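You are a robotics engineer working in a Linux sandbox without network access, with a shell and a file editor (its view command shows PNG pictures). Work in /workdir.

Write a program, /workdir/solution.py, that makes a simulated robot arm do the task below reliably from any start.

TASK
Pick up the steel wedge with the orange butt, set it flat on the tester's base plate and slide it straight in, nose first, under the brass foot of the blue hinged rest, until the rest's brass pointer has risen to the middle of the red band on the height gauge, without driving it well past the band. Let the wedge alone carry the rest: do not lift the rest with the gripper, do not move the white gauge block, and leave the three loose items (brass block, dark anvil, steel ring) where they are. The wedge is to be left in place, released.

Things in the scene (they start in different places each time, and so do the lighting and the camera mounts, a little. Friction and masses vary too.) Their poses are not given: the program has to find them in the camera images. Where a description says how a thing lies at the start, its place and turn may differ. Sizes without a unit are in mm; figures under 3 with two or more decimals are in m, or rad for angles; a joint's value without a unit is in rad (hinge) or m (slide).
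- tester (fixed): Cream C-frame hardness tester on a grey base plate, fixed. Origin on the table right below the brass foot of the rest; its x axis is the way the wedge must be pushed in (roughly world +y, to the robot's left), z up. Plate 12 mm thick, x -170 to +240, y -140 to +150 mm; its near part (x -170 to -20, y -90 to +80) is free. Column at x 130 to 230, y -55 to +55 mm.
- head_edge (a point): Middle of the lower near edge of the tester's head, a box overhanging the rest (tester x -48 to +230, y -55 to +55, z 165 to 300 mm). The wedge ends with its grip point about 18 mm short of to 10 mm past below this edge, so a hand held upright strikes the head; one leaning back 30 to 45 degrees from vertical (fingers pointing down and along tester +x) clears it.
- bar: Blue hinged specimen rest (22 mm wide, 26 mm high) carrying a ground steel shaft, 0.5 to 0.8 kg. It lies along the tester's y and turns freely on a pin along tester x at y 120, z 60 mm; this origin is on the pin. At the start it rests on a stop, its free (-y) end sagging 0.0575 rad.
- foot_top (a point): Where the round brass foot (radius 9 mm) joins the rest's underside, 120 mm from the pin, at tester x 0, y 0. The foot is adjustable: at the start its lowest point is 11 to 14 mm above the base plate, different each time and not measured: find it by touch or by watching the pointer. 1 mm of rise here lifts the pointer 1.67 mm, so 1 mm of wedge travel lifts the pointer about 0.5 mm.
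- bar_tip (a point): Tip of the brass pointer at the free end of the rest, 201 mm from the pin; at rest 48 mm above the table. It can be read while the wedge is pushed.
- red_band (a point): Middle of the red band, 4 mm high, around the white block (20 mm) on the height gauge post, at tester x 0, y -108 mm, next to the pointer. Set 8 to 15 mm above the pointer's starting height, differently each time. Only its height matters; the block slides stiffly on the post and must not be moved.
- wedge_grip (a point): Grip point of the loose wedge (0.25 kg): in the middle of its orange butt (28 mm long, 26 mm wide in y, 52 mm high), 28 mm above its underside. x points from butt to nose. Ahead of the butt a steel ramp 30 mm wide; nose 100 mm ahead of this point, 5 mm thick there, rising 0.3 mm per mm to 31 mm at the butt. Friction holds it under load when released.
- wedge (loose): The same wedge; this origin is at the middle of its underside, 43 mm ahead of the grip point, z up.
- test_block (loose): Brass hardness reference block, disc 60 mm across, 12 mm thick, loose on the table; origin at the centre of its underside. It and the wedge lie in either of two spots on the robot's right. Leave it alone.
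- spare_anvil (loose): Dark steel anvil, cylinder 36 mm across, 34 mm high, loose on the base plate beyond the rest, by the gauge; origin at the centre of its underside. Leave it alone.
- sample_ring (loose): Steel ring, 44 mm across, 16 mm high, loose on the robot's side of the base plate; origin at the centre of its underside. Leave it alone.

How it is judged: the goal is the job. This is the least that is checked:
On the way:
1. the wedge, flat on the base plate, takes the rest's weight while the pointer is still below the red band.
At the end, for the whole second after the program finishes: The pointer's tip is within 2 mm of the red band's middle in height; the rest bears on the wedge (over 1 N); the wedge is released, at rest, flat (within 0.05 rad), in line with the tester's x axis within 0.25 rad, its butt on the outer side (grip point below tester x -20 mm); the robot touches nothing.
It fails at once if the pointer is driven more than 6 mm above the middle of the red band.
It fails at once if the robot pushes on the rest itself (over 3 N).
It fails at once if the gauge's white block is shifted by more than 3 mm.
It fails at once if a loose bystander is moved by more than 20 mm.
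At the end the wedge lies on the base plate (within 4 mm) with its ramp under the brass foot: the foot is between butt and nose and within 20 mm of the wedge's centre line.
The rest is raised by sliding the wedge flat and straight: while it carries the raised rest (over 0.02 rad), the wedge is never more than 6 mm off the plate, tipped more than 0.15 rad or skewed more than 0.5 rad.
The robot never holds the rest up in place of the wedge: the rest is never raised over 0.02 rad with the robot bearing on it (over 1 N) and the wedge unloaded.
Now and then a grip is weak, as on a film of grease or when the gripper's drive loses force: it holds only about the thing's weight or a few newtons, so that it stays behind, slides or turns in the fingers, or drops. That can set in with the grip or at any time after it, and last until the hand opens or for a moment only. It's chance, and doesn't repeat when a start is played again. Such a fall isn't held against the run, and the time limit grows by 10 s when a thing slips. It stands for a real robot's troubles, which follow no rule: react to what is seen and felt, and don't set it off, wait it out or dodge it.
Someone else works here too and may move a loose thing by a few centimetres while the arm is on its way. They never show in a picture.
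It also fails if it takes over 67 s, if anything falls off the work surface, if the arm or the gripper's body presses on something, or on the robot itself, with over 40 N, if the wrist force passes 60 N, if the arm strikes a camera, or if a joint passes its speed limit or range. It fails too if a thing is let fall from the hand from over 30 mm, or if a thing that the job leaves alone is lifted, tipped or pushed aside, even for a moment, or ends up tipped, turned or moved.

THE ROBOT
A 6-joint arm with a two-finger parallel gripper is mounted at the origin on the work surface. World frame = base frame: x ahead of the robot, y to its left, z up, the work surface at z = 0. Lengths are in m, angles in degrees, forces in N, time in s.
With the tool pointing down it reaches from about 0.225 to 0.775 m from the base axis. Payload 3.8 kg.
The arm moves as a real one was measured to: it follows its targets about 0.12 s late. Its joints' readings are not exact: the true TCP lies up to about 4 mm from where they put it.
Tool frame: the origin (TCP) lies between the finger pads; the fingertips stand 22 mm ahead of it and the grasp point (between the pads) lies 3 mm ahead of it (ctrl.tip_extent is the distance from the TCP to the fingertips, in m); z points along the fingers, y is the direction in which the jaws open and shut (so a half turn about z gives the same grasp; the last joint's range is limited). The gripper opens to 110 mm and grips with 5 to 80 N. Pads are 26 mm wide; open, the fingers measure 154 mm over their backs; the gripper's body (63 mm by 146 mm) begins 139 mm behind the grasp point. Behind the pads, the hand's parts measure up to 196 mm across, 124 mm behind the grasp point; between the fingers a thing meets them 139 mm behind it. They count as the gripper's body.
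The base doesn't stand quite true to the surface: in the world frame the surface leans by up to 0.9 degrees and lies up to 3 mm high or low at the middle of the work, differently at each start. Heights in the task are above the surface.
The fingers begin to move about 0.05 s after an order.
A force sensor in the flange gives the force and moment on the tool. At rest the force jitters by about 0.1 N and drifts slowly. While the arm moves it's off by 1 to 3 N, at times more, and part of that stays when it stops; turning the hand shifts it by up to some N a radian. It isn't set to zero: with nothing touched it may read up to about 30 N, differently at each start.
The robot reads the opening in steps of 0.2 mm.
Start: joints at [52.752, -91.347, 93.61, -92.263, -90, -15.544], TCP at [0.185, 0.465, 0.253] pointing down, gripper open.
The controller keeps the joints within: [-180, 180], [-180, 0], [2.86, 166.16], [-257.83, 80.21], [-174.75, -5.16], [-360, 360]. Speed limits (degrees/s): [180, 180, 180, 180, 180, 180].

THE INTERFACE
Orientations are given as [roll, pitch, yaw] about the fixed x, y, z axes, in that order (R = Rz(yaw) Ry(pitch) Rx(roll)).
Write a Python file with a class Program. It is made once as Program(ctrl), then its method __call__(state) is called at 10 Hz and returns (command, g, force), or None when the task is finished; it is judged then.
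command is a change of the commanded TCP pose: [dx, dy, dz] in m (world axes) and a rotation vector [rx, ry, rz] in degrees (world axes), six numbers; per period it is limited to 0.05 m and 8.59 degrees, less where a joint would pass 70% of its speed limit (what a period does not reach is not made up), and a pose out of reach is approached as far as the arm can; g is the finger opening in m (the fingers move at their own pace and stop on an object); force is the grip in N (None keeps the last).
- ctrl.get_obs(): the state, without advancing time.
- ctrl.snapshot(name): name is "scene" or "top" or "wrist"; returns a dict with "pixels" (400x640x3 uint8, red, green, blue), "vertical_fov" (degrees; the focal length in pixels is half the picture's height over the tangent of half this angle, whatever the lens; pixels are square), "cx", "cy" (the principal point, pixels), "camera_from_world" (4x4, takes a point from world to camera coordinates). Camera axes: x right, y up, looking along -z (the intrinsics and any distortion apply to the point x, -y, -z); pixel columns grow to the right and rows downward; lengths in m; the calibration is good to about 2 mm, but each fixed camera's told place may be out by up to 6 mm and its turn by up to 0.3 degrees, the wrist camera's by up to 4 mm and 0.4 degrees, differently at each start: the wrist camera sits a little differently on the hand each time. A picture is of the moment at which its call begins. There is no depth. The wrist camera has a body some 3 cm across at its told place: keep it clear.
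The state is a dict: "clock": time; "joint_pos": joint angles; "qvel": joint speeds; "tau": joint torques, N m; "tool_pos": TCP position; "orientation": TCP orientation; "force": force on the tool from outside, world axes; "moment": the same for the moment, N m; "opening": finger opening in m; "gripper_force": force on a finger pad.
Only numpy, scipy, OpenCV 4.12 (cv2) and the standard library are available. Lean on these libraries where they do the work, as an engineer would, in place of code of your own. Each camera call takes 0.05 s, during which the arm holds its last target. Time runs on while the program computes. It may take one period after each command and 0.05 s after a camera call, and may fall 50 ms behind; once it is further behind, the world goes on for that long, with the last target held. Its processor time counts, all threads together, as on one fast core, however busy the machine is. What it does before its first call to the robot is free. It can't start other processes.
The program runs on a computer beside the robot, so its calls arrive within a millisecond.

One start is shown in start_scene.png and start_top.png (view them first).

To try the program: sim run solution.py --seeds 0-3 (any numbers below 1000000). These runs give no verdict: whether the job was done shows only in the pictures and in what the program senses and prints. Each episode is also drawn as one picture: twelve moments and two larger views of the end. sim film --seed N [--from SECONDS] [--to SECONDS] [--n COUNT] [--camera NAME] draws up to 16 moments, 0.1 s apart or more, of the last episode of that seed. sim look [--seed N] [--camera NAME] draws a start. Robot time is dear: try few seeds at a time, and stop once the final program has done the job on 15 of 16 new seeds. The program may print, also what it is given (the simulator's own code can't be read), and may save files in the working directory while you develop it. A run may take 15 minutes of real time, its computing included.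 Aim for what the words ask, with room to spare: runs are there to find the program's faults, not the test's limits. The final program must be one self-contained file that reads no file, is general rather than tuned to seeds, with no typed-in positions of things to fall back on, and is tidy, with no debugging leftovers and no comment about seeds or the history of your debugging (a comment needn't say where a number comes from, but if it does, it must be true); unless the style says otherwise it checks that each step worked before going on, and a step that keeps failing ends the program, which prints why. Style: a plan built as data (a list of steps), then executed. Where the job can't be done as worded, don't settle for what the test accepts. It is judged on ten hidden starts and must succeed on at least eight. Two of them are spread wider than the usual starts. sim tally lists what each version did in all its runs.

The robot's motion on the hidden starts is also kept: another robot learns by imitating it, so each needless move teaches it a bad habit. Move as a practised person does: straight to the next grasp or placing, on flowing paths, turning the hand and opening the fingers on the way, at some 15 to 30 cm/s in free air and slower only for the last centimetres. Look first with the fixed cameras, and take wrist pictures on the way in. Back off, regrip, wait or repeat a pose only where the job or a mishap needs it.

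View /workdir/start_scene.png

View /workdir/start_top.png

```bash
cd /workdir; ls -la; sim --help; sim run --help; sim look --help; sim film --help; nproc; python3 -c "import scipy,cv2,numpy;print(scipy.__version__,cv2.__version__,numpy.__version__)"; python3 -c "import matplotlib"
```

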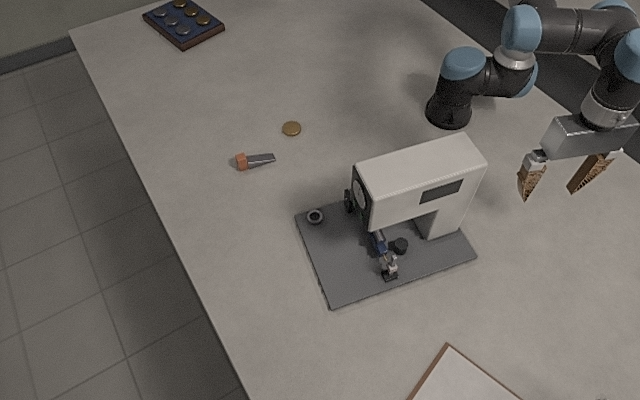

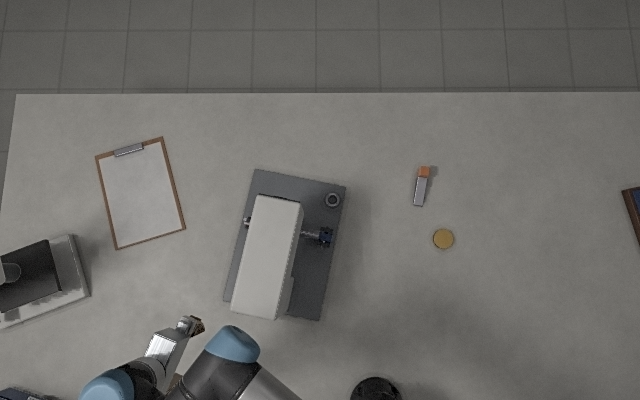

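```text
total 640
drwxr-xr-x  3 agent agent   4096 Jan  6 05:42 .
drwxr-xr-x 23 root  root    4096 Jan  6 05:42 ..
drwxr-xr-x  2 agent agent   4096 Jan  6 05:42 pics
-rw-r--r--  1 agent agent 347595 Jan  1  1970 start_scene.png
-rw-r--r--  1 agent agent 293037 Jan  1  1970 start_top.png
usage: sim [-h] {run,look,film,tally} ...

positional arguments:
  {run,look,film,tally}

options:
  -h, --help            show this help message and exit
usage: sim run [-h] [--seeds SEEDS] [--film] program

positional arguments:
  program

options:
  -h, --help     show this help message and exit
  --seeds SEEDS
  --film
usage: sim look [-h] [--seed SEED] [--camera CAMERA]

options:
  -h, --help       show this help message and exit
  --seed SEED
  --camera CAMERA
usage: sim film [-h] [--seed SEED] [--from START] [--to STOP] [--n N]
                [--camera CAMERA]

options:
  -h, --help       show this help message and exit
  --seed SEED
  --from START
  --to STOP
  --n N
  --camera CAMERA
4
1.16.1 4.12.0 2.3.5
Traceback (most recent call last):
  File "<string>", line 1, in <module>
    import matplotlib
ModuleNotFoundError: No module named 'matplotlib'
```

```bash
cd /workdir; mkdir -p d; cat > probe.py <<'E'
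import numpy as np, pickle, time, os
class Program:
    def __init__(s,ctrl):
        s.c=ctrl
    def __call__(s,st):
        np.set_printoptions(precision=4,suppress=True)
        d={n:s.c.snapshot(n) for n in ("scene","top","wrist")}
        d['st']=st
        k=len(os.listdir('d'))
        pickle.dump(d,open(f'd/s{k}.pkl','wb'))
        if k<2:
            print(st, s.c.tip_extent, dir(s.c))
            for n in ("scene","top","wrist"):
                print(n,{a:b for a,b in d[n].items() if a!='pixels'}); print(np.linalg.inv(d[n]['camera_from_world']))
        return None
E
sim run probe.py --seeds 0-1; ls pics d; sim tally
```

```text
seed 0: ran (1.45 s)
  peaks (forces smoothed over 0.04 s; joint_speed as a share of its limit): {'wrist_N': 0.03, 'joint_speed': 0.0}
  printed:
    {'clock': 0.0, 'joint_pos': array([ 52.7508, -91.3471,  93.6126, -92.2629, -90.0002, -15.5476]), 'qvel': array([ 0.0384, -0.0365, -0.1004, -0.038 , -0.0722,  0.0107]), 'tau': array([ -0.017 , -23.8906, -24.5387,  -2.8049,  -0.0155,   0.0045]), 'tool_pos': array([0.1849, 0.4645, 0.2531]), 'orientation': array([ 179.9995,   -0.0025, -111.7016]), 'force': array([  5.3977,  10.0888, -16.8805]), 'moment': array([ 0.445 , -0.0572,  0.109 ]), 'gripper_force': 0.0, 'opening': 0.11058000000000001} 0.022 ['PlanningError', '__class__', '__delattr__', '__dict__', '__dir__', '__doc__', '__eq__', '__format__', '__ge__', '__getattribute__', '__getstate__', '__gt__', '__hash__', '__init__', '__init_subclass__', '__le__', '__lt__', '__module__', '__ne__', '__new__', '__reduce__', '__reduce_ex__', '__repr__', '__setattr__', '__sizeof__', '__str__', '__subclasshook__', '__weakref__', 'get_obs', 'snapshot', 'tip_extent']
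    scene {'vertical_fov': 48.845525633722644, 'cx': 324.6726783741506, 'cy': 197.8707579731978, 'camera_from_world': array([[-0.8628,  0.5054,  0.0122,  0.4174],
           [-0.4134, -0.7192,  0.5584,  0.2668],
           [ 0.291 ,  0.4768,  0.8295, -1.4616],
           [ 0.    ,  0.    ,  0.    ,  1.    ]])}
    [[-0.8628 -0.4134  0.291   0.8957]
     [ 0.5054 -0.7192  0.4768  0.6778]
     [ 0.0122  0.5584  0.8295  1.0583]
     [ 0.      0.      0.      1.    ]]
    top {'vertical_fov': 52.163794655744404, 'cx': 325.5704985288625, 'cy': 203.59805680723676, 'camera_from_world': array([[-0.0257, -0.9996, -0.0105,  0.1336],
           [ 0.9788, -0.0273,  0.2029, -0.589 ],
           [-0.2031, -0.0051,  0.9791, -1.1555],
           [ 0.    ,  0.    ,  0.    ,  1.    ]])}
    [[-0.0257  0.9788 -0.2031  0.3453]
     [-0.9996 -0.0273 -0.0051  0.1115]
     [-0.0105  0.2029  0.9791  1.2524]
     [ 0.      0.      0.      1.    ]]
    wrist {'vertical_fov': 63.217823639270925, 'cx': 318.6392554349497, 'cy': 196.85184182712752, 'camera_from_world': array([[ 0.9292, -0.3696, -0.0003, -0.0067],
           [ 0.3608,  0.9071, -0.2167, -0.4592],
           [ 0.0804,  0.2012,  0.9762, -0.5652],
           [ 0.    ,  0.    ,  0.    ,  1.    ]])}
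    [[ 0.9292  0.3608  0.0804  0.2174]
     [-0.3696  0.9071  0.2012  0.5278]
     [-0.0003 -0.2167  0.9762  0.4523]
     [ 0.      0.      0.      1.    ]]
seed 1: ran (1.45 s)
  peaks (forces smoothed over 0.04 s; joint_speed as a share of its limit): {'wrist_N': 0.04, 'joint_speed': 0.0}
  printed:
    {'clock': 0.0, 'joint_pos': array([ 52.7522, -91.3457,  93.6098, -92.2643, -89.9995, -15.5434]), 'qvel': array([-0.0169,  0.0243, -0.093 , -0.0205,  0.1263,  0.093 ]), 'tau': array([ -0.3556, -23.2755, -24.5839,  -2.8417,  -0.014 ,   0.0104]), 'tool_pos': array([0.1849, 0.4646, 0.2531]), 'orientation': array([ 179.9996,    0.0003, -111.7043]), 'force': array([ 1.4235, -9.8215, -4.3584]), 'moment': array([ 0.0159, -0.0465,  0.124 ]), 'gripper_force': 0.0, 'opening': 0.11058000000000001} 0.022 ['PlanningError', '__class__', '__delattr__', '__dict__', '__dir__', '__doc__', '__eq__', '__format__', '__ge__', '__getattribute__', '__getstate__', '__gt__', '__hash__', '__init__', '__init_subclass__', '__le__', '__lt__', '__module__', '__ne__', '__new__', '__reduce__', '__reduce_ex__', '__repr__', '__setattr__', '__sizeof__', '__str__', '__subclasshook__', '__weakref__', 'get_obs', 'snapshot', 'tip_extent']
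    scene {'vertical_fov': 48.845525633722644, 'cx': 324.6726783741506, 'cy': 197.8707579731978, 'camera_from_world': array([[-0.848 ,  0.5297,  0.0145,  0.4065],
           [-0.4287, -0.7018,  0.5689,  0.2822],
           [ 0.3115,  0.4762,  0.8223, -1.4301],
           [ 0.    ,  0.    ,  0.    ,  1.    ]])}
    [[-0.848  -0.4287  0.3115  0.9112]
     [ 0.5297 -0.7018  0.4762  0.6638]
     [ 0.0145  0.5689  0.8223  1.0096]
     [ 0.      0.      0.      1.    ]]
    top {'vertical_fov': 52.163794655744404, 'cx': 325.5704985288625, 'cy': 203.59805680723676, 'camera_from_world': array([[-0.0407, -0.9991, -0.007 ,  0.156 ],
           [ 0.9794, -0.0413,  0.1979, -0.582 ],
           [-0.198 ,  0.0013,  0.9802, -1.1814],
           [ 0.    ,  0.    ,  0.    ,  1.    ]])}
    [[-0.0407  0.9794 -0.198   0.3423]
     [-0.9991 -0.0413  0.0013  0.1333]
     [-0.007   0.1979  0.9802  1.2743]
     [ 0.      0.      0.      1.    ]]
    wrist {'vertical_fov': 63.217823639270925, 'cx': 318.6392554349497, 'cy': 196.85184182712752, 'camera_from_world': array([[ 0.9292, -0.3696, -0.0003, -0.0067],
           [ 0.3608,  0.9071, -0.2167, -0.4592],
           [ 0.0804,  0.2012,  0.9762, -0.5652],
           [ 0.    ,  0.    ,  0.    ,  1.    ]])}
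    [[ 0.9292  0.3608  0.0804  0.2174]
     [-0.3696  0.9071  0.2012  0.5278]
     [-0.0003 -0.2167  0.9762  0.4523]
     [ 0.      0.      0.      1.    ]]
2 run
d:
s0.pkl
s1.pkl

pics:
version 1, probe.py: 2 runs, on seeds 0-1; peak wrist force 0 N, highest fall 0 mm, largest shift of a thing to be left alone 0 mm
The program as it stands hasn't run.
```

```bash
cd /workdir; for s in 0 1 2 3 4 5; do sim look --seed $s; done; sim look --seed 0 --camera wrist; ls pics . ; python3 -c "
import pickle,cv2,numpy as np
r=[]
for k in (0,1):
    d=pickle.load(open(f'd/s{k}.pkl','rb'))
    r.append(np.hstack([d[n]['pixels'][...,::-1] for n in ('scene','top','wrist')]))
cv2.imwrite('a.png',np.vstack(r))"
```

View /workdir/a.png

```text
picture: /workdir/pics/look_1.png
picture: /workdir/pics/look_2.png
picture: /workdir/pics/look_3.png
picture: /workdir/pics/look_4.png
picture: /workdir/pics/look_5.png
picture: /workdir/pics/look_6.png
picture: /workdir/pics/look_7.png
.:
d
pics
probe.py
start_scene.png
start_top.png

pics:
look_1.png
look_2.png
look_3.png
look_4.png
look_5.png
look_6.png
look_7.png
```

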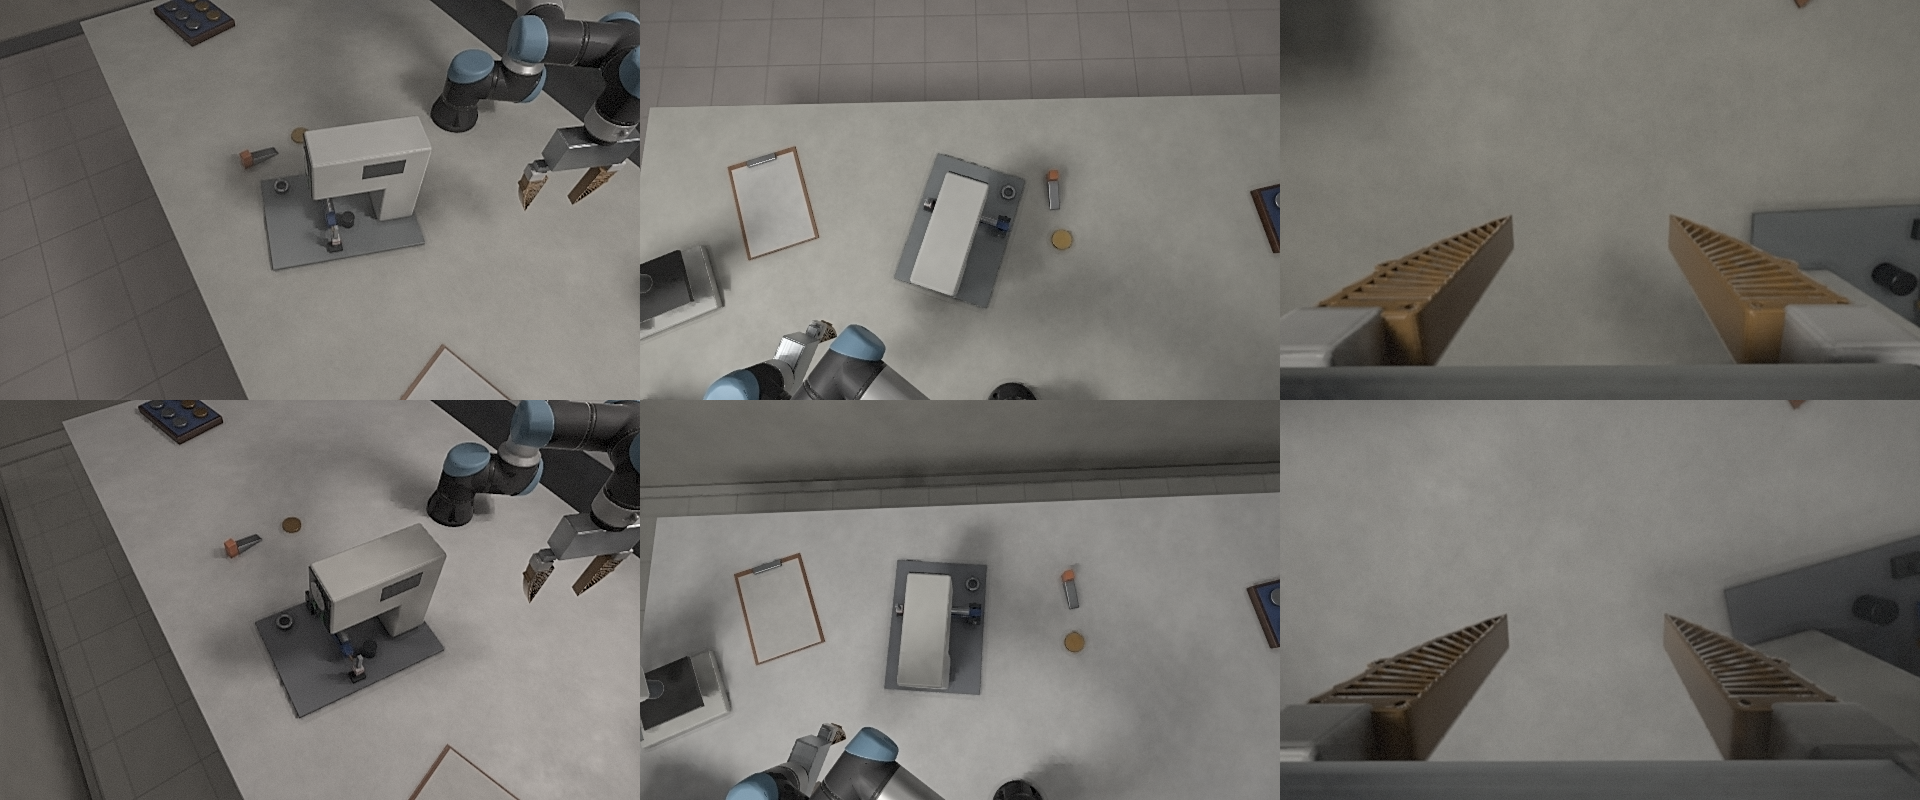

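```bash
cd /workdir; for s in 6 7 8 9 10 11 12 13 14 15 16 17; do sim look --seed $s --camera top; done >/dev/null; python3 -c "
import cv2,numpy as np
for i in (1,7,8): print(cv2.imread(f'pics/look_{i}.png').shape)
im=[cv2.imread(f'pics/look_{i}.png') for i in range(8,20)]
im=[cv2.resize(i,(640,400)) for i in im]
cv2.imwrite('a.png',np.vstack([np.hstack(im[i:i+3]) for i in range(0,12,3)]))"
```

View /workdir/a.png

View /workdir/pics/look_3.png

```text
(400, 640, 3)
(400, 640, 3)
(400, 640, 3)
```

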